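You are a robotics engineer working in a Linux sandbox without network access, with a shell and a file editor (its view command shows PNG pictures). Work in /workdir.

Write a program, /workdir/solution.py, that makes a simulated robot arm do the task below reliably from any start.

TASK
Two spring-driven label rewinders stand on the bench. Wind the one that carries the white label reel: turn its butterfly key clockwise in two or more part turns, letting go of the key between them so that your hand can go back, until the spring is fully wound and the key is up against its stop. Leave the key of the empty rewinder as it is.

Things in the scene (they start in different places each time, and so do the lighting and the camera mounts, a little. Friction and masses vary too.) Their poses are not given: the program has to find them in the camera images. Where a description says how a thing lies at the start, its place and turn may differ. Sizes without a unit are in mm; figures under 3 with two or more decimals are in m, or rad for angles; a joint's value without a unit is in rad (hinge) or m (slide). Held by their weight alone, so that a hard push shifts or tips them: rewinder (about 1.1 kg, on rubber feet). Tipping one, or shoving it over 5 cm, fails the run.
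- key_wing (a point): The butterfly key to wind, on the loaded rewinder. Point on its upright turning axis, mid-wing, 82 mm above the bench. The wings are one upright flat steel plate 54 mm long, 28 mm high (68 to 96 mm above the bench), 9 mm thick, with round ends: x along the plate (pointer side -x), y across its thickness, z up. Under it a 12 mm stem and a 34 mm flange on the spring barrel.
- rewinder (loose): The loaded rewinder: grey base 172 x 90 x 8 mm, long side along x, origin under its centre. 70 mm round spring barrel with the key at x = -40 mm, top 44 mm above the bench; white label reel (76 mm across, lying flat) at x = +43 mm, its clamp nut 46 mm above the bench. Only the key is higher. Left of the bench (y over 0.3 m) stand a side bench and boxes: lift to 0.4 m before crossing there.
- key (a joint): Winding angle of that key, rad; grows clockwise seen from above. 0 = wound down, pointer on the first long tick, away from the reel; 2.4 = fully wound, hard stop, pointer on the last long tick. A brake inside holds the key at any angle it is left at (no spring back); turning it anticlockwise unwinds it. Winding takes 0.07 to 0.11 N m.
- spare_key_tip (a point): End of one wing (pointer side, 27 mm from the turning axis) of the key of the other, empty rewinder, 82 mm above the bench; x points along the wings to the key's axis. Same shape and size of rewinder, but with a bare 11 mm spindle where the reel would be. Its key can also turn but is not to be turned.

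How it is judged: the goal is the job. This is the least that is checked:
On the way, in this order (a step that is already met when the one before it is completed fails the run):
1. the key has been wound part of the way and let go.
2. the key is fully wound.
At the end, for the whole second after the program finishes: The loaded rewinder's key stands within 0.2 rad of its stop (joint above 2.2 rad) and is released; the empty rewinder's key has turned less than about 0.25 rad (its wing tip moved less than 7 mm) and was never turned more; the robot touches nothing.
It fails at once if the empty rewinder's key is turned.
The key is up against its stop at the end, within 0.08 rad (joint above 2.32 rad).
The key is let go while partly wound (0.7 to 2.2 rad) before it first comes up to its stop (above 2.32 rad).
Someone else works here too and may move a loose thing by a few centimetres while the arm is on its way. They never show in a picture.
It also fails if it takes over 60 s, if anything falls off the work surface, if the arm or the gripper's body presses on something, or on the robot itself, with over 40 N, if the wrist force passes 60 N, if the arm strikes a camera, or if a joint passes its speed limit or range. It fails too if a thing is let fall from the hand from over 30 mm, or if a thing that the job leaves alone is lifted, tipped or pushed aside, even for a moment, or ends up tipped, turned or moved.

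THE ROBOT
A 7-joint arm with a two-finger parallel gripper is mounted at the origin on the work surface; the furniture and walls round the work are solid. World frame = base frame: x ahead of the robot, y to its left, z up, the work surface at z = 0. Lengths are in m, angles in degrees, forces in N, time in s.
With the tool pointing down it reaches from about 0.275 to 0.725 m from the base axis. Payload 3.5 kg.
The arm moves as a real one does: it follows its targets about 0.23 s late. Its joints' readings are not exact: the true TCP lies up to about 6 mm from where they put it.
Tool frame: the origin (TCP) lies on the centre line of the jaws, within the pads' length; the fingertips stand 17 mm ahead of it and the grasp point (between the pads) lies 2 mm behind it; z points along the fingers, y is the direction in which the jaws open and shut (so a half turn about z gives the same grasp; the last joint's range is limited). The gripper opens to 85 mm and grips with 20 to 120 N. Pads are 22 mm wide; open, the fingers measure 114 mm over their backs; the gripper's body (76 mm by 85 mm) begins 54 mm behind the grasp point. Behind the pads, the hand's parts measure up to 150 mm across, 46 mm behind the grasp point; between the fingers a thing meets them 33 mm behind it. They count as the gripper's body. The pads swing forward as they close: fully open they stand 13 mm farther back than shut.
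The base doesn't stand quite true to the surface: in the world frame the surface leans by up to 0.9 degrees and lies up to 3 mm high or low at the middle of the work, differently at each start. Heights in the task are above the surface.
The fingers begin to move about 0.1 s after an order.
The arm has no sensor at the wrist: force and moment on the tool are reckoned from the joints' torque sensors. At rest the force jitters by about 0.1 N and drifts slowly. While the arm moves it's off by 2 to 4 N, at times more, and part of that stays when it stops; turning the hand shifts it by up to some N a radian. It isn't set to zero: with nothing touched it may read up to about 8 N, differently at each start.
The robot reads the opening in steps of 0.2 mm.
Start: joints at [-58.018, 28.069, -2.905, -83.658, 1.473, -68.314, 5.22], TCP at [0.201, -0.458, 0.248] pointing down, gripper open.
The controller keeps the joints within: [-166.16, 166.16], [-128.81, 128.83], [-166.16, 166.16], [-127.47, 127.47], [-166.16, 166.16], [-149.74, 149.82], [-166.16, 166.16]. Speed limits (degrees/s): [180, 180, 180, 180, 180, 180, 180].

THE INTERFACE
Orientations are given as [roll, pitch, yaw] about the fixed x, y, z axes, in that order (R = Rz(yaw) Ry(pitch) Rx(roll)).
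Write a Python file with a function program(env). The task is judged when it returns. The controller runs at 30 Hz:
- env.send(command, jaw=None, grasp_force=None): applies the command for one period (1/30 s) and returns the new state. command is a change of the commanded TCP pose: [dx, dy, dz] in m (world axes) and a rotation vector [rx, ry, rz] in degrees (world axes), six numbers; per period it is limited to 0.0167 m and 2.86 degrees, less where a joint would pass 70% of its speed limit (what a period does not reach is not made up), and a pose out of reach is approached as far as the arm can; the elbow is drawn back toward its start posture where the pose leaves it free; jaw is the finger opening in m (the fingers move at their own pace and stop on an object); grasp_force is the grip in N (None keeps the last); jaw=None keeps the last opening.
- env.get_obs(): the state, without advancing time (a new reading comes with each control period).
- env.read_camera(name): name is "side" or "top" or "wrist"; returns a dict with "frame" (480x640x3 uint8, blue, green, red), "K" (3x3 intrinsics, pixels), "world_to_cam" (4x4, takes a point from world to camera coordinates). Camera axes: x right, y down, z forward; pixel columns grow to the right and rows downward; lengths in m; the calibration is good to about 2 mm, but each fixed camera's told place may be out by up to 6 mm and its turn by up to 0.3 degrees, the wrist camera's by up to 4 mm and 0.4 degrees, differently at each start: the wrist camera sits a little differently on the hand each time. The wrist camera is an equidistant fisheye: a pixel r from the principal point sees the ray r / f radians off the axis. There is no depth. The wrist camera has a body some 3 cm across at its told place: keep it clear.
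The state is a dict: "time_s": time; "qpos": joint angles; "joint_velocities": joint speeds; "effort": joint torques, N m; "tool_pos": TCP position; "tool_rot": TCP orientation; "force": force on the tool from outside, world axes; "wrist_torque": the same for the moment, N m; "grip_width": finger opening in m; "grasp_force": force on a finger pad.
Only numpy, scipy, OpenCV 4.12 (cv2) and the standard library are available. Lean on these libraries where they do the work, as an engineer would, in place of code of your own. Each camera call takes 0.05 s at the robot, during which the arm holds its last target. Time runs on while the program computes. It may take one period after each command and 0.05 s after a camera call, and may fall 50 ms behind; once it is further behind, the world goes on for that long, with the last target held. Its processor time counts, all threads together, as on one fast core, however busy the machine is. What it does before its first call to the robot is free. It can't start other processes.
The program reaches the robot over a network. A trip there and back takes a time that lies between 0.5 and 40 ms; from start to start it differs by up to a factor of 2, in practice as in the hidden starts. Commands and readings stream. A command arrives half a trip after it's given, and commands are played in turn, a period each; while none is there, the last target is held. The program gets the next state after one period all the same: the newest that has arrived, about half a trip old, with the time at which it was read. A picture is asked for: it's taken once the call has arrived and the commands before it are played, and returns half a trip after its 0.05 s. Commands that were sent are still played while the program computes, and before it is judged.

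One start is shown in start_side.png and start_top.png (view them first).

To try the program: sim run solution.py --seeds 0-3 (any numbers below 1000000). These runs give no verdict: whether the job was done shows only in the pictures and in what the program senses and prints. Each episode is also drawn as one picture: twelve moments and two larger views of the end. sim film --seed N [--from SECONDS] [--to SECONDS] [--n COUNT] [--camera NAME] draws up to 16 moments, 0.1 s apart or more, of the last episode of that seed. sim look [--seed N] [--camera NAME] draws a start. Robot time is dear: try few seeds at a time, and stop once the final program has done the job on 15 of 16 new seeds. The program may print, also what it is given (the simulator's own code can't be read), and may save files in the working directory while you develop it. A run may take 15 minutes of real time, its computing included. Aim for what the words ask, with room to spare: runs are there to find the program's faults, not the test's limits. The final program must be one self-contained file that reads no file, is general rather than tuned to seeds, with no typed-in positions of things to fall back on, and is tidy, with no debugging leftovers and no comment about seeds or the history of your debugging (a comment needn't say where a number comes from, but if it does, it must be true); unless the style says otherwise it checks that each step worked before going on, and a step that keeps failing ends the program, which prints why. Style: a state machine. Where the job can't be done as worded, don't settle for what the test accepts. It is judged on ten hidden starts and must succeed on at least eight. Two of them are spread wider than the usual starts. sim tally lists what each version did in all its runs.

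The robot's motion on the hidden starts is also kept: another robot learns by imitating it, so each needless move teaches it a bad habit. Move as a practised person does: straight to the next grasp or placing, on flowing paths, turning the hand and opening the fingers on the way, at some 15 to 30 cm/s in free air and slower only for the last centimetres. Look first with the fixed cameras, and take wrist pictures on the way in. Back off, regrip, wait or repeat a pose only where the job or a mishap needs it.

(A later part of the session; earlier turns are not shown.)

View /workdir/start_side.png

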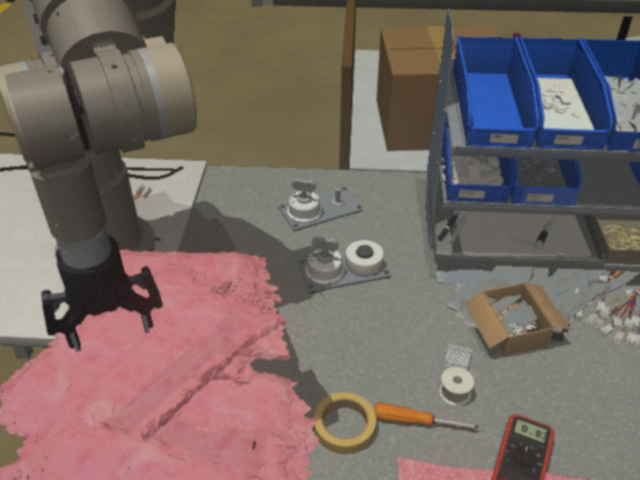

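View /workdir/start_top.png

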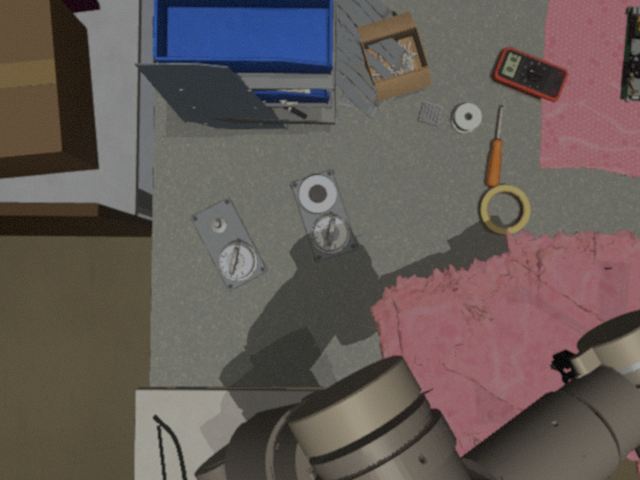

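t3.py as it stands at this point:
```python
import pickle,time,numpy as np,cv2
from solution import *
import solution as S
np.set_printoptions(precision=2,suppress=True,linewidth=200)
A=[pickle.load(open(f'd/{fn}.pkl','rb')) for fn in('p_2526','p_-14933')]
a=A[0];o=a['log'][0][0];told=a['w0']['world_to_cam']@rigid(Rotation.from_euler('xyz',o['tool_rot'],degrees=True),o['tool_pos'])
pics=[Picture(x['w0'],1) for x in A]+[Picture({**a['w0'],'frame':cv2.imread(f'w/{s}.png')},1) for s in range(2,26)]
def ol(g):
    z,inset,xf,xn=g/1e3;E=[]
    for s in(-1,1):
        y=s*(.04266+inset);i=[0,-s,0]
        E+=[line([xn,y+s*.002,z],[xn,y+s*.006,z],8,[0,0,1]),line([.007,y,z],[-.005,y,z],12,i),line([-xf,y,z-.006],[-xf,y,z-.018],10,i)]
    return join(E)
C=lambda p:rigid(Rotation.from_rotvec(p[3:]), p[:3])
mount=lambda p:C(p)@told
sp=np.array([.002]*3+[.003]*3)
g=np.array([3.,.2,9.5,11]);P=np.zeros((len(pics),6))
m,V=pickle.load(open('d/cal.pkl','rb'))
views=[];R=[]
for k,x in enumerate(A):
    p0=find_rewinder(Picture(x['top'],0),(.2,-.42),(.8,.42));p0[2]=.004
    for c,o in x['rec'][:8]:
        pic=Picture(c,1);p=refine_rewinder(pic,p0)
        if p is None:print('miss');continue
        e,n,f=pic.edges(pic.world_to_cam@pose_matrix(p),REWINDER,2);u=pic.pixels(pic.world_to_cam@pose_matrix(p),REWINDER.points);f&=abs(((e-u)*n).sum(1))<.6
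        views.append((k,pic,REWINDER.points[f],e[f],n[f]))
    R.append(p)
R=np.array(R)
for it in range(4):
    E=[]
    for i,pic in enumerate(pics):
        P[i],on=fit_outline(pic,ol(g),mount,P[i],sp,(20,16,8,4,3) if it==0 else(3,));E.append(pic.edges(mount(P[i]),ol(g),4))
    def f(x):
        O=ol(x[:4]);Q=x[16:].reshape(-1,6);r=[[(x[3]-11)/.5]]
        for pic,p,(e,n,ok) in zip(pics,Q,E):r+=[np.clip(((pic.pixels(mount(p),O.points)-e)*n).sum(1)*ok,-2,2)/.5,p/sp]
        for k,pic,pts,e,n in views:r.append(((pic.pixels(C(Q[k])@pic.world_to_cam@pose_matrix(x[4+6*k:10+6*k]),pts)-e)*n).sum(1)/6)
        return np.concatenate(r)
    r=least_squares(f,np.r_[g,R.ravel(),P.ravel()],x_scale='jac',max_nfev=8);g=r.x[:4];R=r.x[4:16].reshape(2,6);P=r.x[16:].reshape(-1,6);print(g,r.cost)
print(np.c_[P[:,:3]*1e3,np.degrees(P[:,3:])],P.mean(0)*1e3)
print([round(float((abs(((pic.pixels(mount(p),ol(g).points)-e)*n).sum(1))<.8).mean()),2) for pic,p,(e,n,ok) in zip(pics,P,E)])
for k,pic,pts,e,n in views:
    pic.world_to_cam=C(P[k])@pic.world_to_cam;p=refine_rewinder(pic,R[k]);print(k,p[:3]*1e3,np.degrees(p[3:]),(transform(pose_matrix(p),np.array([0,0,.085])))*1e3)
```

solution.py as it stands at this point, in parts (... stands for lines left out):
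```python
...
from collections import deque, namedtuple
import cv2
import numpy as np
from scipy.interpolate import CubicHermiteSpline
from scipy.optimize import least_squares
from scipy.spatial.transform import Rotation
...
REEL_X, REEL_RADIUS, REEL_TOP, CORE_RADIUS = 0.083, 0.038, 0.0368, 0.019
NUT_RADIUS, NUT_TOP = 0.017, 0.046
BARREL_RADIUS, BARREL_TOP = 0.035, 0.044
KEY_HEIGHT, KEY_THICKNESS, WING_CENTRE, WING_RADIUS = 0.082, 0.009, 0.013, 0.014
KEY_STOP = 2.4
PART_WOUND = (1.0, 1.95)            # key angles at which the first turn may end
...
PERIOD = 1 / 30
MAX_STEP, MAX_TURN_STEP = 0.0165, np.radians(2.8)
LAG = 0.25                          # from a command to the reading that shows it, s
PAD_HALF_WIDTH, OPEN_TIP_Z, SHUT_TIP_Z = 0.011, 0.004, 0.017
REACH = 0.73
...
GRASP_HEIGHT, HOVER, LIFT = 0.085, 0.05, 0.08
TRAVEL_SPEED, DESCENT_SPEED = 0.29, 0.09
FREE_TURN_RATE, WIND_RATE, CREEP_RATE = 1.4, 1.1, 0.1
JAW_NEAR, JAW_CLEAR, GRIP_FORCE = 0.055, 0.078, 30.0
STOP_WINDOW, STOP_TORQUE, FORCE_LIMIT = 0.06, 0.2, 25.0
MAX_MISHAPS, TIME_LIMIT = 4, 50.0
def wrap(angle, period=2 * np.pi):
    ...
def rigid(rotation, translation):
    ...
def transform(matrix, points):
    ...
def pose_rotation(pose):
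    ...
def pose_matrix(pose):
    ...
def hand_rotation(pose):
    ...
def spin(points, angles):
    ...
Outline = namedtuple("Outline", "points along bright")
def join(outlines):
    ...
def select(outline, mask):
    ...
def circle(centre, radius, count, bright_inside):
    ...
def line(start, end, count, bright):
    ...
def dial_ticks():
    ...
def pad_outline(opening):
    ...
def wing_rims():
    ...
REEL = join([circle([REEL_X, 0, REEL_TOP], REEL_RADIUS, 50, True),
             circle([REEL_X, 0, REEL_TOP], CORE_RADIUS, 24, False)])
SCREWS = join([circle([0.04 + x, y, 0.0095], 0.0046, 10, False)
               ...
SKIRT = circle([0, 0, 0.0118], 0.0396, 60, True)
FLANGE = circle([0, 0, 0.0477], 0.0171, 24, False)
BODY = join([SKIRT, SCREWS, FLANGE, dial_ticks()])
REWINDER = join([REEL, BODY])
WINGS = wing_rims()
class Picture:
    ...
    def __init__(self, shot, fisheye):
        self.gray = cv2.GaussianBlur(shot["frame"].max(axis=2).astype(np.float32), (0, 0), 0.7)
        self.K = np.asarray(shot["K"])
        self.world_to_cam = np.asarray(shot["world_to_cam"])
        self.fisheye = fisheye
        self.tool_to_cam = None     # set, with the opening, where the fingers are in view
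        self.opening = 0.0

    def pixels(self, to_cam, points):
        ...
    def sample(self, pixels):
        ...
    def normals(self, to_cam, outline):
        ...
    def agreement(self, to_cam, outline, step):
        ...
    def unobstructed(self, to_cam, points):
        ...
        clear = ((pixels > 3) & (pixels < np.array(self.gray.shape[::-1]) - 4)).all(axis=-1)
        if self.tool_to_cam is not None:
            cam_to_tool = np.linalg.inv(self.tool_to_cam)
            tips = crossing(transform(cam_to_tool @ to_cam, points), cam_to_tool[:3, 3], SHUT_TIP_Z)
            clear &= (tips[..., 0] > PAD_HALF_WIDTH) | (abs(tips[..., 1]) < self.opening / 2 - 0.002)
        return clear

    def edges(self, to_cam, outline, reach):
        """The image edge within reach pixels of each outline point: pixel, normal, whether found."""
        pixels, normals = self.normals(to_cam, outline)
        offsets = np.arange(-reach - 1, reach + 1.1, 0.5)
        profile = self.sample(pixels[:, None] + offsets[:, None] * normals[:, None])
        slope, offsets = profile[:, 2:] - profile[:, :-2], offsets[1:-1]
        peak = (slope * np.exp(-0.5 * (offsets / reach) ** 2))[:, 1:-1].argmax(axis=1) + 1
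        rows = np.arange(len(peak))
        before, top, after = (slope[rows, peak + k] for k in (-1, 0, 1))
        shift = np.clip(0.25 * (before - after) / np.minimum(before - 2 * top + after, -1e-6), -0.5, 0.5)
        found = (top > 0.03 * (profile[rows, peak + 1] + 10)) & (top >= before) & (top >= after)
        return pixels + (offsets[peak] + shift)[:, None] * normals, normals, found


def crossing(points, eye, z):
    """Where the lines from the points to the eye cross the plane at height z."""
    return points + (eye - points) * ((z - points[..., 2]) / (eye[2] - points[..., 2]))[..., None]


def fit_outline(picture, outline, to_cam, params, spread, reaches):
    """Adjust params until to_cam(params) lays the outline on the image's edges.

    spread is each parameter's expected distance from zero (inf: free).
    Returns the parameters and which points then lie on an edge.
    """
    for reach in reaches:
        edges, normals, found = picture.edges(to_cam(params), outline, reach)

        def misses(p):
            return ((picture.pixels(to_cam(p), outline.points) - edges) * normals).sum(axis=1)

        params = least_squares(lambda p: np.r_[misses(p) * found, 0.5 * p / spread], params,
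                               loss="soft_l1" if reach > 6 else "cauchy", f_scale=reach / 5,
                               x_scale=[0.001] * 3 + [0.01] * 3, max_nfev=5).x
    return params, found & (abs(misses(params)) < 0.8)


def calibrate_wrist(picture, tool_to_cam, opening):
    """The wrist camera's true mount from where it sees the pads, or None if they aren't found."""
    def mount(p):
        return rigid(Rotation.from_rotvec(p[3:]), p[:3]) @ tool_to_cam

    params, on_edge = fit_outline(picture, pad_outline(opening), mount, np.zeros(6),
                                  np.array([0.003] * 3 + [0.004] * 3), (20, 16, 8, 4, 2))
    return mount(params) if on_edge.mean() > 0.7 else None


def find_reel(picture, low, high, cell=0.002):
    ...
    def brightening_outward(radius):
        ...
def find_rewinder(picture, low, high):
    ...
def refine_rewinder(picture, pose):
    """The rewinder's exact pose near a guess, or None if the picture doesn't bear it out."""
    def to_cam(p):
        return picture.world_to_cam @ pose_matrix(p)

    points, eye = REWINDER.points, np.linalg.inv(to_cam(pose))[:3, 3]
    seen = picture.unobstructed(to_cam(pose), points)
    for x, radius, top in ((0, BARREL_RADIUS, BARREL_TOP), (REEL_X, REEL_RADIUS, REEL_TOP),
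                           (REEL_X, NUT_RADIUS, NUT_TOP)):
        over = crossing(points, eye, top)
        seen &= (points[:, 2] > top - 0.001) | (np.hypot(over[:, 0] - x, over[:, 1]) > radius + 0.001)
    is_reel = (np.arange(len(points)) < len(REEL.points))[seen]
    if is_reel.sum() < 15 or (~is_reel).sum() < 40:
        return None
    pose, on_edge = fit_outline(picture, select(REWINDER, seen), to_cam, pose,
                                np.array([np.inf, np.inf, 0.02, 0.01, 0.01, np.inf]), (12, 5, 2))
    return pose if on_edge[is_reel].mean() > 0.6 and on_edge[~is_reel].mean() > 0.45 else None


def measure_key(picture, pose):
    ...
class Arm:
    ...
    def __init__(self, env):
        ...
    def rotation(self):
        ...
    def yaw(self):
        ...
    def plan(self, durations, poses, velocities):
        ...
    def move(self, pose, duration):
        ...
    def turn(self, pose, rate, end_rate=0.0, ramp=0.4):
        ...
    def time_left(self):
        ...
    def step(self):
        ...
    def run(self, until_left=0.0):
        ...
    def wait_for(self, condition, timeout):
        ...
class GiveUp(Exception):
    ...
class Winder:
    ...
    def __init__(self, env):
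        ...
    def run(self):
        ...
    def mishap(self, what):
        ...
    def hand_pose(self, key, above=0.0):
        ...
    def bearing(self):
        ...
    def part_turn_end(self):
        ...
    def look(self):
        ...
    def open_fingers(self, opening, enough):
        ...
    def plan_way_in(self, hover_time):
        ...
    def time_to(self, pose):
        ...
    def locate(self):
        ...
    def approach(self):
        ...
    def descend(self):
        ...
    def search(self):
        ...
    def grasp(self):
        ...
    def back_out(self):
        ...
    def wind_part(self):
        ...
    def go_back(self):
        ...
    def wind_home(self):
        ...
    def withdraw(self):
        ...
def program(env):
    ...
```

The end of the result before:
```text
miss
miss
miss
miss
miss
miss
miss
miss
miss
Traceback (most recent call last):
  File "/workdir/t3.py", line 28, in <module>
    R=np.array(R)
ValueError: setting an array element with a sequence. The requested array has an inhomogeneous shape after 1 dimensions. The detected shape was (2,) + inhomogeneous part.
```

```bash
cd /workdir; sed -i 's/p0\[2\]=.004/p0=np.r_[V[9*k+2][2][:3],0,0,V[9*k+2][2][3]]/' t3.py; python3 t3.py
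```

```text
miss
miss
miss
miss
[-1.05 -1.08  8.54 11.06] 452.0913765209613
[-1.01 -1.07  8.57 11.05] 445.2647301130304
[-0.98 -1.06  8.57 11.04] 456.1733985545883
[-1.01 -1.07  8.55 11.04] 452.7085842658578
[[ 1.93  1.54  0.6  -0.1  -0.19 -0.23]
 [-2.41  0.93  0.94 -0.05 -0.01 -0.26]
 [ 0.74  1.96  2.27 -0.09  0.13  0.2 ]
 [ 0.66 -0.32 -0.55 -0.04 -0.07 -0.03]
 [ 0.39 -1.83  1.39  0.18  0.07 -0.14]
 [ 0.99 -3.51  1.89  0.02  0.11 -0.04]
 [ 1.65  0.24 -1.65 -0.06 -0.04 -0.03]
 [-0.6  -0.22  0.19 -0.05 -0.04 -0.06]
 [-0.94  0.49  0.58 -0.05  0.03  0.18]
 [ 1.7  -0.09 -0.54  0.02  0.16  0.05]
 [-2.19  1.    3.4  -0.04 -0.02 -0.26]
 [ 1.13  1.94  3.15 -0.07  0.14  0.03]
 [ 0.14 -1.19 -1.56  0.   -0.03 -0.02]
 [ 2.29 -0.07 -0.38 -0.05  0.08  0.21]
 [ 1.19  1.26  0.53  0.    0.07  0.  ]
 [-2.95 -0.58 -1.36 -0.06 -0.08 -0.03]
 [-0.4   1.91 -0.71 -0.06  0.14  0.21]
 [-0.35 -2.04 -1.89 -0.06  0.08  0.22]
 [ 1.02  2.22 -0.84 -0.08  0.02  0.17]
 [-1.58  0.29  1.46 -0.03  0.03  0.2 ]
 [ 0.68 -0.38 -0.35 -0.06 -0.05 -0.04]
 [ 0.5   0.48 -7.28  0.32  0.21  0.41]
 [ 0.67  0.43  2.73 -0.05  0.03 -0.22]
 [ 0.26  1.06 -2.48 -0.02  0.25  0.05]
 [-2.42 -3.71  1.57  0.06 -0.11 -0.21]
 [-2.15  1.14 -0.27  0.06  0.05 -0.22]] [-0.    0.11  0.03 -0.22  0.64  0.1 ]
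[1.0, 1.0, 1.0, 0.98, 0.62, 1.0, 1.0, 1.0, 1.0, 0.98, 1.0, 1.0, 1.0, 1.0, 1.0, 1.0, 1.0, 1.0, 1.0, 1.0, 1.0, 0.37, 1.0, 0.98, 1.0, 0.78]
0 [523.77  15.54   5.45] [  0.66  -0.16 -26.83] [523.53  14.56  90.44]
0 [523.57  15.13   5.83] [  0.57  -0.21 -26.8 ] [523.25  14.28  90.83]
0 [523.39  14.92   6.02] [  0.62  -0.25 -26.81] [523.02  14.    91.01]
0 [523.7   14.47   6.4 ] [  0.37  -0.31 -26.49] [523.24  13.91  91.4 ]
0 [523.29  14.97   6.08] [  0.62  -0.19 -26.82] [523.01  14.04  91.08]
0 [523.54  14.86   6.01] [  0.68  -0.31 -26.78] [523.08  13.85  91.  ]
1 [ 473.26 -162.57    2.38] [-0.36  0.82 41.09] [ 474.47 -162.03   87.37]
1 [ 472.99 -162.6     2.99] [-0.25  0.94 41.12] [ 474.38 -162.23   87.97]
1 [ 473.02 -162.66    2.82] [-0.25  0.49 41.1 ] [ 473.75 -162.29   87.81]
1 [ 473.05 -162.45    3.43] [-0.2   1.04 41.43] [ 474.59 -162.15   88.41]
1 [ 472.96 -162.66    3.  ] [-0.34  0.56 41.09] [ 473.79 -162.15   88.  ]
1 [ 473.1  -162.8     2.92] [-0.32  0.49 41.11] [ 473.82 -162.33   87.92]
```

```bash
cd /workdir; python3 - <<'E'
s=open('solution.py').read()
s=s.replace('''    def edges(self, to_cam, outline, reach):
        """The image edge within reach pixels of each outline point: pixel, normal, whether found."""
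        pixels, normals = self.normals(to_cam, outline)
''','''    def best_shift(self, to_cam, outline, reach=24):
        """The shift in pixels that best lays the whole outline on edges of the right sense."""
        pixels, normals = self.normals(to_cam, outline)
        shifts = np.mgrid[-reach:reach + 1:2, -reach:reach + 1:2].reshape(2, -1).T.astype(np.float32)
        bright, dark = (self.sample((pixels + side * normals).astype(np.float32) + shifts[:, None])
                        for side in (2, -2))
        return shifts[((bright - dark) / (abs(bright - dark) + 0.1 * (bright + dark) + 1)).sum(axis=1).argmax()]

    def edges(self, to_cam, outline, reach, shift):
        """The image edge within reach pixels of each shifted point: pixel, normal, whether found."""
        pixels, normals = self.normals(to_cam, outline)
        pixels = pixels + shift
''')
s=s.replace("shift = np.clip(0.25 *","fraction = np.clip(0.25 *").replace("(offsets[peak] + shift)","(offsets[peak] + fraction)")
s=s.replace("params, spread, reaches):","params, spread):")
s=s.replace('''    for reach in reaches:
        edges, normals, found = picture.edges(to_cam(params), outline, reach)
''','''    for reach, shift in ((6, picture.best_shift(to_cam(params), outline)), (4, 0), (2, 0)):
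        edges, normals, found = picture.edges(to_cam(params), outline, reach, shift)
''')
s=s.replace('''loss="soft_l1" if reach > 6 else "cauchy", f_scale=reach / 5,
                               x_scale=[0.001] * 3 + [0.01] * 3, max_nfev=5).x''','''loss="soft_l1" if reach > 4 else "cauchy", f_scale=reach / 4,
                               x_scale="jac", max_nfev=8).x''')
s=s.replace("np.array([0.003] * 3 + [0.004] * 3), (20, 16, 8, 4, 2))","np.array([0.002] * 3 + [0.003] * 3))").replace(", np.inf]), (12, 5, 2))",", np.inf]))")
open('solution.py','w').write(s)
s=open('t3.py').read()
s=s.replace(",(20,16,8,4,3) if it==0 else(3,))",")").replace("ol(g),4)","ol(g),3,0)").replace("REWINDER,2)","REWINDER,2,0)").replace("(x[3]-11)/.5","x[1]/.02").replace("[3.,.2,9.5,11]","[2.2,0,10.8,9.3]")
open('t3.py','w').write(s)
E
python3 t3.py
```

```text
miss
miss
miss
[ 1.82 -0.   10.53  9.47] 367.37667780612594
[ 1.9  -0.   10.42  9.55] 450.9499868977206
[ 1.93  0.   10.91  9.09] 477.06296096641825
[ 1.9  -0.   10.65  9.37] 481.6011140775101
[[  1.77   1.62   0.94  -0.08  -0.17  -0.23]
 [ -2.59   0.93   1.3   -0.04  -0.02  -0.25]
 [  0.72   2.01   2.75  -0.07   0.07   0.2 ]
 [  0.53  -0.39  -0.26  -0.03  -0.07  -0.03]
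 [  0.27  -1.85   1.97   0.19   0.09  -0.11]
 [  0.84  -3.61   2.21   0.04   0.11  -0.04]
 [  1.55   0.22  -1.31  -0.05  -0.05  -0.04]
 [ -0.69  -0.22   0.59  -0.03  -0.06  -0.06]
 [ -1.23   0.47   0.85  -0.04   0.07   0.19]
 [  1.66  -0.11  -0.15   0.03   0.14   0.07]
 [ -2.33   1.03   3.91  -0.03  -0.05  -0.25]
 [  1.07   1.98   3.62  -0.06   0.12   0.03]
 [ -0.06  -1.25  -1.26   0.01  -0.02  -0.03]
 [  2.23  -0.06  -0.    -0.02   0.05   0.2 ]
 [  1.1    1.34   0.83   0.03   0.07   0.03]
 [ -3.19  -0.59  -1.08  -0.04  -0.08  -0.04]
 [ -0.48   2.02  -0.38  -0.02   0.12   0.22]
 [ -0.53  -2.21  -1.7   -0.08   0.09   0.23]
 [  0.93   2.22  -0.46  -0.08   0.     0.17]
 [ -1.7    0.36   1.82   0.01   0.01   0.21]
 [  0.51  -0.39  -0.    -0.04  -0.04  -0.03]
 [  4.64  -0.13 -16.79   0.07   0.3    2.46]
 [  0.64   0.48   3.17  -0.01  -0.01  -0.21]
 [  0.21   1.11  -2.15   0.01   0.21   0.06]
 [ -2.84  -3.78   1.9    0.1   -0.05  -0.25]
 [ -2.29   1.12   0.28   0.07   0.03  -0.22]] [ 0.03  0.09  0.02 -0.11  0.58  1.54]
[1.0, 1.0, 1.0, 1.0, 0.7, 0.98, 1.0, 1.0, 1.0, 1.0, 1.0, 1.0, 1.0, 1.0, 1.0, 1.0, 1.0, 1.0, 1.0, 1.0, 1.0, 0.57, 1.0, 0.98, 1.0, 0.8]
0 [523.82  15.53   5.8 ] [  0.72  -0.22 -26.83] [523.49  14.46  90.79]
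0 [523.62  15.07   6.15] [  0.58  -0.27 -26.82] [523.22  14.2   91.15]
0 [523.43  14.84   6.44] [  0.67  -0.23 -26.82] [523.09  13.84  91.43]
0 [523.63  14.38   6.77] [  0.37  -0.29 -26.5 ] [523.2   13.82  91.76]
0 [523.36  14.9    6.35] [  0.66  -0.24 -26.83] [522.99  13.93  91.35]
0 [523.56  14.78   6.41] [  0.7   -0.27 -26.79] [523.16  13.74  91.4 ]
1 [ 473.43 -162.66    2.71] [-0.3   0.88 41.12] [ 474.73 -162.22   87.69]
1 [ 473.28 -162.74    3.17] [-0.29  0.74 41.12] [ 474.39 -162.31   88.16]
1 [ 473.24 -162.72    3.1 ] [-0.15  0.51 41.11] [ 473.99 -162.49   88.1 ]
1 [ 473.15 -162.71    3.79] [-0.27  0.99 41.46] [ 474.62 -162.31   88.78]
Traceback (most recent call last):
  File "/workdir/t3.py", line 42, in <module>
    pic.world_to_cam=C(P[k])@pic.world_to_cam;p=refine_rewinder(pic,R[k]);print(k,p[:3]*1e3,np.degrees(p[3:]),(transform(pose_matrix(p),np.array([0,0,.085])))*1e3)
                                                                                  ~^^^^
TypeError: 'NoneType' object is not subscriptable
```

```bash
cd /workdir; python3 -c "
import cv2,numpy as np
cv2.imwrite('m.png',np.vstack([np.hstack([cv2.resize(cv2.imread(f'w/{s}.png')[260:480,100:540],None,fx=2,fy=2) for s in r]) for r in((4,21),(25,24))]))"
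cat > t4.py <<'E'
import pickle,numpy as np,cv2,solution as S
from solution import *
np.set_printoptions(precision=2,suppress=True,linewidth=200)
m,V=pickle.load(open('d/cal.pkl','rb'))
fo=S.fit_outline
def f(pic,ol,*a):
    p,on=fo(pic,ol,*a);r=ol.points[:,2]==REEL_TOP;print(p[:3]*1e3,np.degrees(p[3:]),r.sum(),on[r].mean().round(2),(~r).sum(),on[~r].mean().round(2));return p,on
S.fit_outline=f
for i,(c,o,p) in enumerate(V):
    q=V[i//9*9+2][2];refine_rewinder(Picture(c,1),np.r_[q[:3],0,0,q[3]])
E
python3 t4.py
```

View /workdir/m.png

```text
[521.49  16.14   5.42] [  0.87  -0.24 -26.66] 74 0.74 137 0.79
[521.23  15.42   5.9 ] [  0.82  -0.23 -26.66] 74 0.72 136 0.75
[521.01  14.98   6.11] [  0.9   -0.25 -26.65] 67 0.85 129 0.72
[522.1   16.15   6.34] [  0.42  -0.58 -26.35] 63 0.68 124 0.69
[523.69  16.54   7.2 ] [  0.43  -0.74 -26.23] 63 0.54 124 0.61
[521.    15.09   6.07] [  0.95  -0.31 -26.67] 67 0.82 129 0.73
[522.89  12.55   6.92] [  0.14   0.06 -26.95] 63 0.49 122 0.71
[521.21  14.92   6.09] [  0.94  -0.39 -26.62] 68 0.79 130 0.7
[521.14  14.94   6.12] [  0.84  -0.25 -26.64] 67 0.78 129 0.75
[ 470.39 -161.59    1.7 ] [-0.26  0.92 41.34] 74 0.76 138 0.76
[ 470.32 -161.69    2.2 ] [-0.2   0.83 41.36] 74 0.78 135 0.76
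[ 470.33 -161.77    2.33] [-0.21  0.63 41.34] 66 0.92 130 0.74
[ 471.69 -159.92    3.02] [-0.12  1.26 41.7 ] 63 0.9 125 0.66
[ 474.39 -159.59    2.93] [ 0.27  0.24 41.67] 63 0.6 123 0.59
[ 470.3  -161.74    2.35] [-0.25  0.63 41.33] 66 0.8 129 0.74
[ 472.65 -165.22    2.73] [-0.27 -0.21 41.13] 63 0.51 123 0.68
[ 470.4  -161.92    2.29] [-0.23  0.62 41.37] 67 0.78 130 0.73
[ 470.36 -161.89    2.45] [-0.26  0.73 41.36] 67 0.78 130 0.73
```

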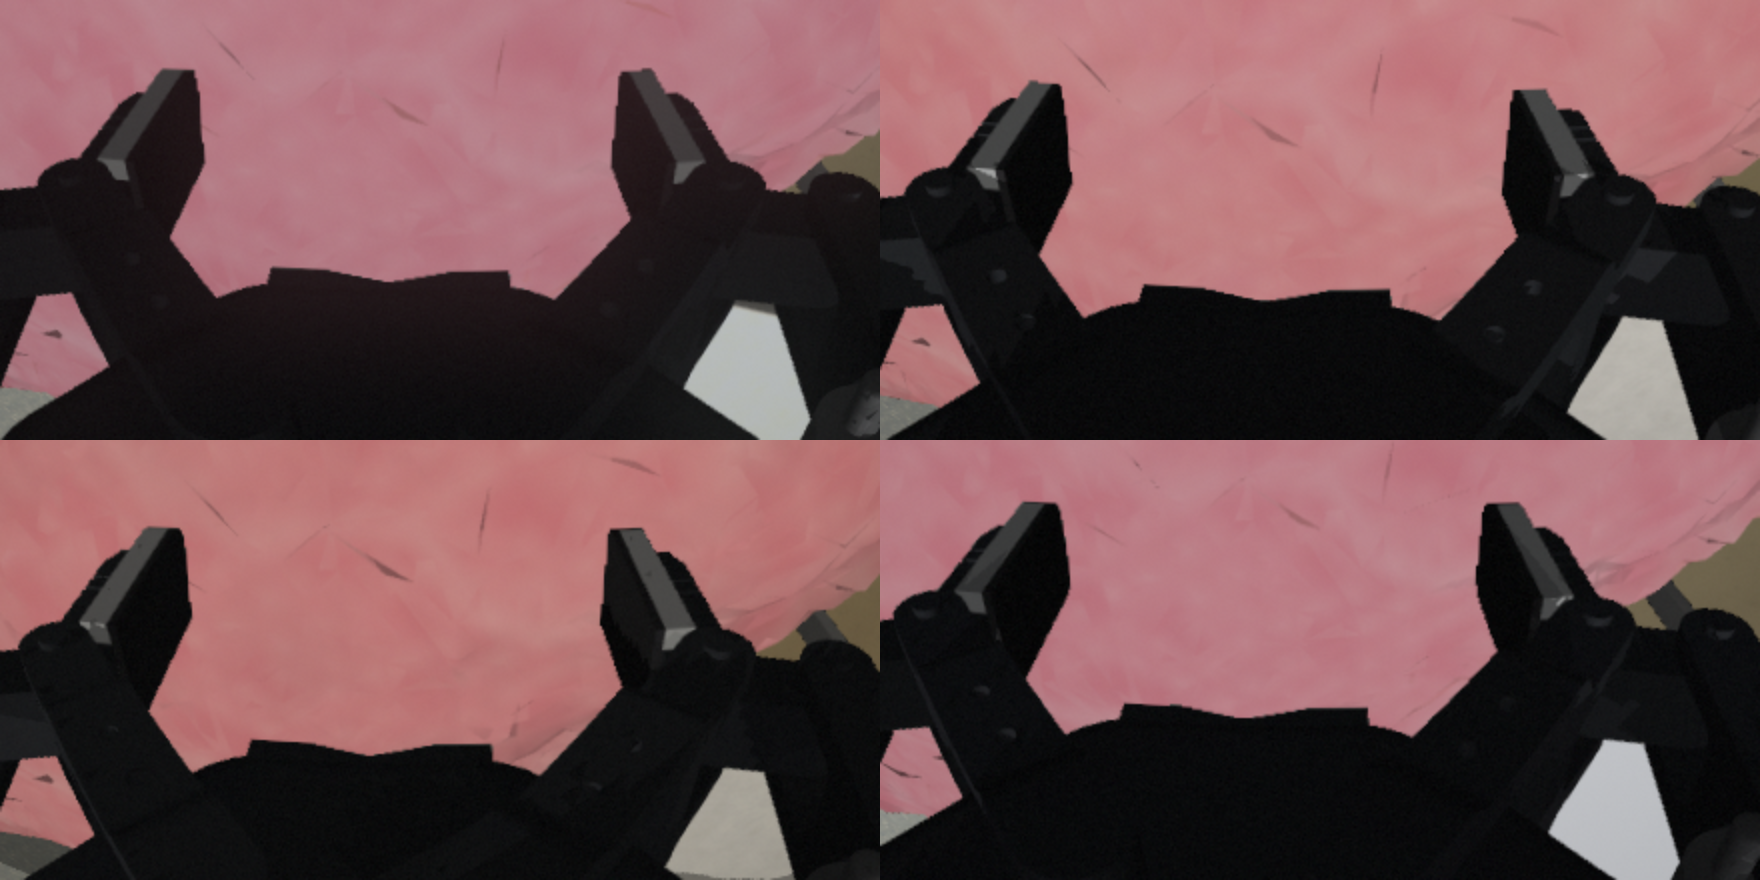

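```bash
cd /workdir; python3 -c "
import cv2,numpy as np
def f(s):
    im=cv2.imread(f'w/{s}.png');im=(255*(im/255)**.45).astype('u1')
    return cv2.resize(im[280:440,70:540],None,fx=4,fy=4,interpolation=cv2.INTER_CUBIC)
cv2.imwrite('m.png',np.vstack([f(s) for s in (24,21,4)]))"
```

View /workdir/m.png

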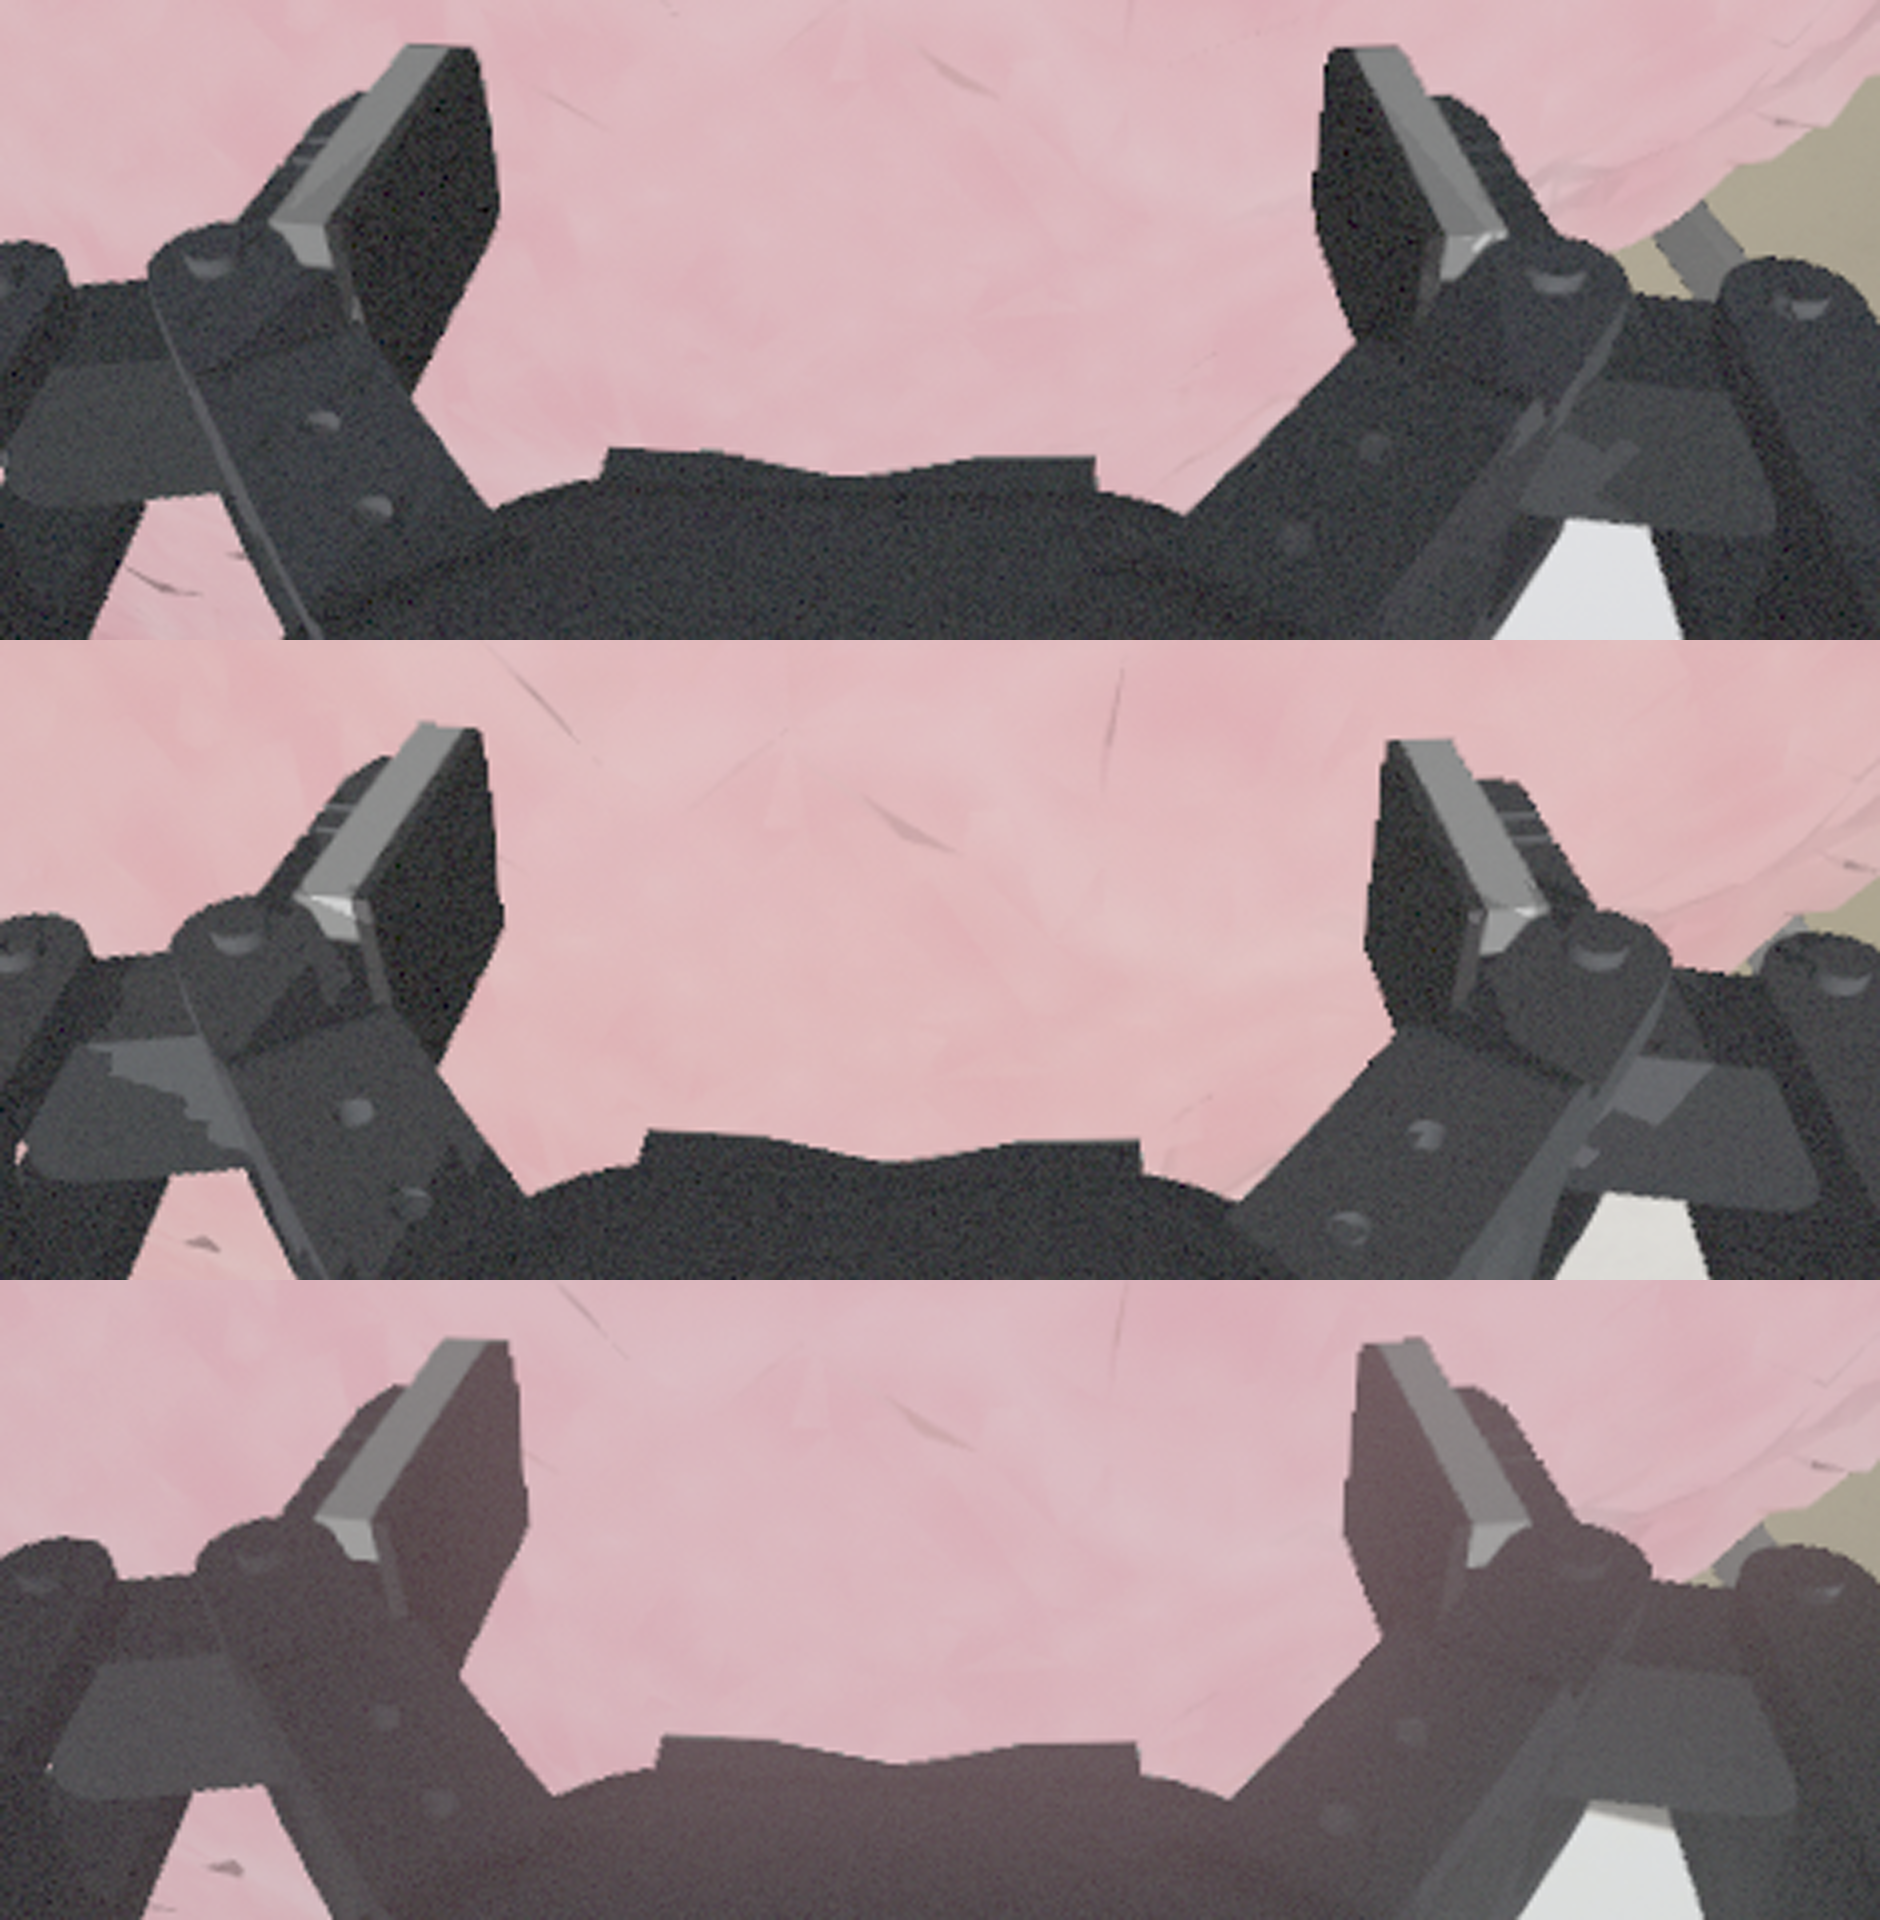

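```bash
cd /workdir; sed -i 's/shot\["frame"\].max(axis=2).astype(np.float32), (0, 0), 0.7)/cv2.cvtColor(shot["frame"], cv2.COLOR_BGR2GRAY).astype(np.float32), (0, 0), 0.7)/' solution.py
python3 - <<'E'
s=open('t3.py').read()
head=s[:s.index("for it in range(4)")].replace("[2.2,0,10.8,9.3]","[1.9,0,10.65,9.37]")
open('t5.py','w').write(head+'''
for i,pic in enumerate(pics):P[i],on=fit_outline(pic,ol(g),mount,P[i],sp)
P[21]=P[21]*0
# right-hand segments in the zoomed seed-24 picture, with a guess of tool x
seg=[((995,457),(1080,457),30,30),((885,474),(960,460),30,30),((1115,493),(1170,509),37,34),((1205,496),(1330,368),-19,-19),
((1403,53),(1420,86),10,10),((1372,46),(1392,46),10,10),((1498,135),(1540,212),7,7),((1645,297),(1705,301),13,13),((1578,520),(1638,525),-13,-13),((1555,535),(1505,615),-19,-19),((1655,540),(1676,615),13,13)]
T=np.linalg.inv(mount(P[24]));K=pics[0].K
def bp(u,x):
    d=((np.array(u)+.5)/4-.5+[70,280]-K[:2,2])/K[0,0];r=np.linalg.norm(d);v=T[:3,:3]@np.r_[d/r*np.sin(r),np.cos(r)]
    return T[:3,3]+v*(x/1e3-T[0,3])/v[0]
G0=np.array([[bp(a,xa),bp(b,xb)] for a,b,xa,xb in seg])*1e3
print(G0.reshape(-1,6))
BR=[(0,0,1),(0,0,1),(0,0,1),(0,-1,0),(0,1,0),(0,0,1),(0,1,0),(0,0,1),(0,0,-1),(0,1,0),(0,-1,0)]
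sg=np.sign(G0[0,0,1]);G0[:,:,1]*=sg
def ol2(G):return join([line(a*[1,s,1]/1e3,b*[1,s,1]/1e3,6,np.array(br)*[1,s,1]) for (a,b),br in zip(G,BR) for s in(-1,1)])
G=G0.copy();n=G.size
from scipy.sparse import lil_matrix
for it,reach in enumerate((10,8,6,4,3,2)):
    if it==2:P[21]=fit_outline(pics[21],ol2(G),mount,np.zeros(6),sp)[0]
    E=[pic.edges(mount(p),ol2(G),reach,0) for pic,p in zip(pics,P)]
    if it<2:E[21][2][:]=False
    def f(x):
        O=ol2(x[:n].reshape(G.shape));Q=x[n+12:].reshape(-1,6);r=[(x[:n]-G.ravel())/8]
        for pic,p,(e,nn,ok) in zip(pics,Q,E):
            d=((pic.pixels(mount(p),O.points)-e)*nn).sum(1)*ok;r+=[d/(1+(d/(reach/3))**2)**.25/.4,p/sp]
        for k,pic,pts,e,nn in views:r.append(((pic.pixels(C(Q[k])@pic.world_to_cam@pose_matrix(x[n+6*k:n+6+6*k]),pts)-e)*nn).sum(1)/4)
        return np.concatenate(r)
    r=least_squares(f,np.r_[G.ravel(),R.ravel(),P.ravel()],x_scale='jac',max_nfev=6);G=r.x[:n].reshape(G.shape);R=r.x[n:n+12].reshape(2,6);P=r.x[n+12:].reshape(-1,6);print(r.cost)
print(G.reshape(-1,6));O=ol2(G)
D=np.array([np.where(ok,abs(((pic.pixels(mount(p),O.points)-e)*nn).sum(1)),9) for pic,p,(e,nn,ok) in zip(pics,P,E)])
print((D<.8).reshape(26,-1,12).mean((0,2)),np.median(D));print(np.c_[P[:,:3]*1e3,np.degrees(P[:,3:]),(D<.8).mean(1)],P.mean(0)*1e3)
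pickle.dump((G,BR,P),open('d/hand.pkl','wb'))
for k,pic,pts,e,nn in views:
    pic.world_to_cam=C(P[k])@pic.world_to_cam;p=refine_rewinder(pic,R[k])
    if p is not None:print(k,p[:3]*1e3,np.degrees(p[3:]),(transform(pose_matrix(p),np.array([0,0,.085])))*1e3)
im=cv2.resize((255*(cv2.imread('w/21.png')/255)**.45).astype('u1')[280:460,70:560],None,fx=4,fy=4)
for q in (pics[21].pixels(mount(P[21]),O.points)-[70,280]+.5)*4:cv2.circle(im,q.astype(int),2,(0,0,255),-1)
cv2.imwrite('m.png',im)
''')
E
time python3 t5.py; python3 t4.py
```

View /workdir/m.png

```text
miss
miss
miss
miss
[[ 30.     9.19 -79.54  30.    12.83 -79.61]
 [ 30.     4.52 -80.68  30.     7.69 -79.73]
 [ 37.    13.33 -89.37  34.    15.69 -87.22]
 [-19.    27.96 -31.15 -19.    42.71 -13.55]
 [ 10.    49.66  -1.37  10.    49.49  -8.4 ]
 [ 10.    46.92   0.4   10.    48.95   0.25]
 [  7.    56.24 -13.16   7.    55.77 -26.7 ]
 [ 13.    55.66 -48.09  13.    60.05 -49.37]
 [-13.    57.39 -44.29 -13.    62.37 -45.87]
 [-19.    58.03 -39.99 -19.    50.87 -48.68]
 [ 13.    46.96 -71.97  13.    46.01 -78.01]]
31624.564280309096
19873.585493565708
17255.95558646533
5595.330201812794
2761.400175811877
1413.7401982830568
[[ -12.91   48.36  -62.56   -2.38   38.21  -60.96]
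 [  59.97    7.16 -108.24   58.42    7.3  -106.65]
 [  31.49   16.26 -101.46   11.35   26.29 -115.11]
 [ -42.77    7.82  -36.09   84.4    80.29  -55.22]
 [  36.44   19.61   45.01    2.53   66.2   -69.28]
 [  12.49   47.51  -14.01    7.8    52.97   -5.81]
 [  -6.46   66.15  -12.69   19.38   45.68  -40.59]
 [  10.76   34.41  -40.7     5.37   55.59  -35.44]
 [ -16.01   50.2   -38.47   -8.9    45.53  -45.3 ]
 [ -14.06   44.43  -57.45  -12.24   45.01  -56.97]
 [   6.21   50.65  -66.38   11.87   47.    -72.06]]
[0.19 0.3  0.15 0.11 0.1  0.25 0.2  0.28 0.23 0.79 0.4 ] 9.0
[[ 1.62  2.2  -0.22  0.07 -0.1  -0.16  0.33]
 [-2.77  0.49  0.52 -0.33  0.12 -0.21  0.33]
 [ 1.58  0.92  2.95 -0.87 -0.37  0.12  0.31]
 [ 0.27 -1.08 -0.84 -0.46  0.09  0.05  0.25]
 [ 0.25 -1.11  2.79  0.49 -0.08 -0.17  0.2 ]
 [ 0.26 -2.03  0.66  0.76  0.33 -0.05  0.28]
 [ 0.53  1.17 -2.54  0.21  0.26 -0.34  0.27]
 [ 0.18 -0.76 -0.27 -0.24 -0.41  0.06  0.28]
 [-0.32 -0.52  0.68 -0.72 -0.35  0.3   0.36]
 [ 0.02 -0.38 -0.55 -0.2   0.65 -0.13  0.2 ]
 [-1.27  0.82  3.01 -0.17 -0.44 -0.07  0.25]
 [ 1.03  0.97  3.2  -0.65  0.13  0.18  0.34]
 [-0.02 -1.56 -2.06 -0.3   0.03  0.21  0.36]
 [ 1.04 -0.93 -0.77 -0.54  0.59  0.4   0.24]
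 [ 0.45  1.95 -0.2   0.23  0.25 -0.1   0.31]
 [-3.38  0.22 -2.91  0.41 -0.03  0.    0.23]
 [-0.72  1.61 -0.95 -0.28  0.1   0.08  0.22]
 [ 0.36 -2.35 -2.39 -0.18 -0.15  0.62  0.21]
 [ 1.14  3.55 -1.81  0.3  -0.21  0.01  0.3 ]
 [-0.29  0.86  0.77  0.08 -0.57  0.37  0.3 ]
 [ 0.3   0.03 -1.37  0.14 -0.03 -0.19  0.26]
 [-1.86  0.55  1.77  0.34 -0.68 -0.23  0.15]
 [ 0.53  0.57  2.11  0.05  0.12  0.06  0.36]
 [-0.7   2.24 -2.98  0.39  0.45 -0.17  0.27]
 [-0.78 -1.76  0.62  1.01 -0.65  0.24  0.2 ]
 [-3.65  2.45  0.02  0.45  0.5  -0.24  0.27]] [-0.24  0.31 -0.03 -0.01 -0.29  0.43]
0 [523.35  16.15   4.81] [  0.84  -0.12 -26.81] [523.17  14.9   89.8 ]
0 [523.24  15.56   5.15] [  0.83  -0.15 -26.78] [523.02  14.33  90.14]
0 [523.11  15.19   5.32] [  0.8   -0.17 -26.79] [522.86  13.99  90.31]
0 [523.65  14.81   5.71] [  0.52  -0.29 -26.45] [523.22  14.04  90.71]
0 [523.06  15.24   5.31] [  0.82  -0.16 -26.8 ] [522.82  14.02  90.3 ]
0 [523.27  15.11   5.3 ] [  0.84  -0.25 -26.76] [522.9   13.86  90.29]
1 [ 473.8  -161.32    1.63] [-0.06  0.78 41.1 ] [ 474.95 -161.23   86.62]
1 [ 473.51 -161.74    2.15] [-0.01  0.61 41.11] [ 474.42 -161.73   87.15]
1 [ 473.34 -162.04    2.18] [-0.01  0.42 41.1 ] [ 473.97 -162.03   87.18]
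1 [ 473.82 -162.3     2.73] [-0.17  0.53 41.45] [ 474.61 -162.05   87.73]
1 [ 473.3  -161.99    2.2 ] [-0.01  0.44 41.1 ] [ 473.95 -161.97   87.2 ]
1 [ 473.42 -162.18    2.24] [-0.05  0.43 41.12] [ 474.05 -162.11   87.24]
[521.48  16.12   5.51] [  0.91  -0.22 -26.66] 74 0.86 137 0.8
[521.27  15.42   5.91] [  0.86  -0.28 -26.66] 74 0.88 136 0.76
[521.03  15.     6.09] [  0.89  -0.3  -26.67] 67 0.87 129 0.72
[522.06  16.17   6.45] [  0.51  -0.47 -26.31] 63 0.76 124 0.67
[523.63  16.49   7.26] [  0.38  -0.68 -26.22] 63 0.59 124 0.59
[520.97  15.07   6.12] [  0.93  -0.27 -26.68] 67 0.81 129 0.71
[522.9   12.57   7.01] [  0.13   0.1  -26.92] 63 0.46 122 0.71
[521.19  14.94   6.11] [  0.97  -0.37 -26.63] 68 0.88 130 0.71
[521.13  14.92   6.19] [  0.81  -0.22 -26.64] 67 0.85 129 0.72
[ 470.31 -161.65    2.01] [-0.38  1.11 41.33] 74 0.86 138 0.79
[ 470.31 -161.72    2.38] [-0.28  0.89 41.36] 74 0.89 135 0.74
[ 470.31 -161.78    2.3 ] [-0.23  0.65 41.34] 66 0.86 130 0.72
[ 471.7  -159.91    2.83] [-0.13  1.16 41.69] 63 0.84 125 0.6
[ 474.4  -159.58    2.96] [ 0.23  0.23 41.64] 63 0.59 123 0.62
[ 470.29 -161.76    2.32] [-0.27  0.63 41.34] 66 0.86 129 0.74
[ 472.65 -165.26    2.71] [-0.27 -0.2  41.1 ] 63 0.43 123 0.72
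[ 470.39 -161.95    2.36] [-0.3   0.66 41.37] 67 0.9 130 0.73
[ 470.35 -161.9     2.46] [-0.28  0.76 41.38] 67 0.85 130 0.72

real	0m24.049s
user	0m42.191s
sys	0m0.409s
```

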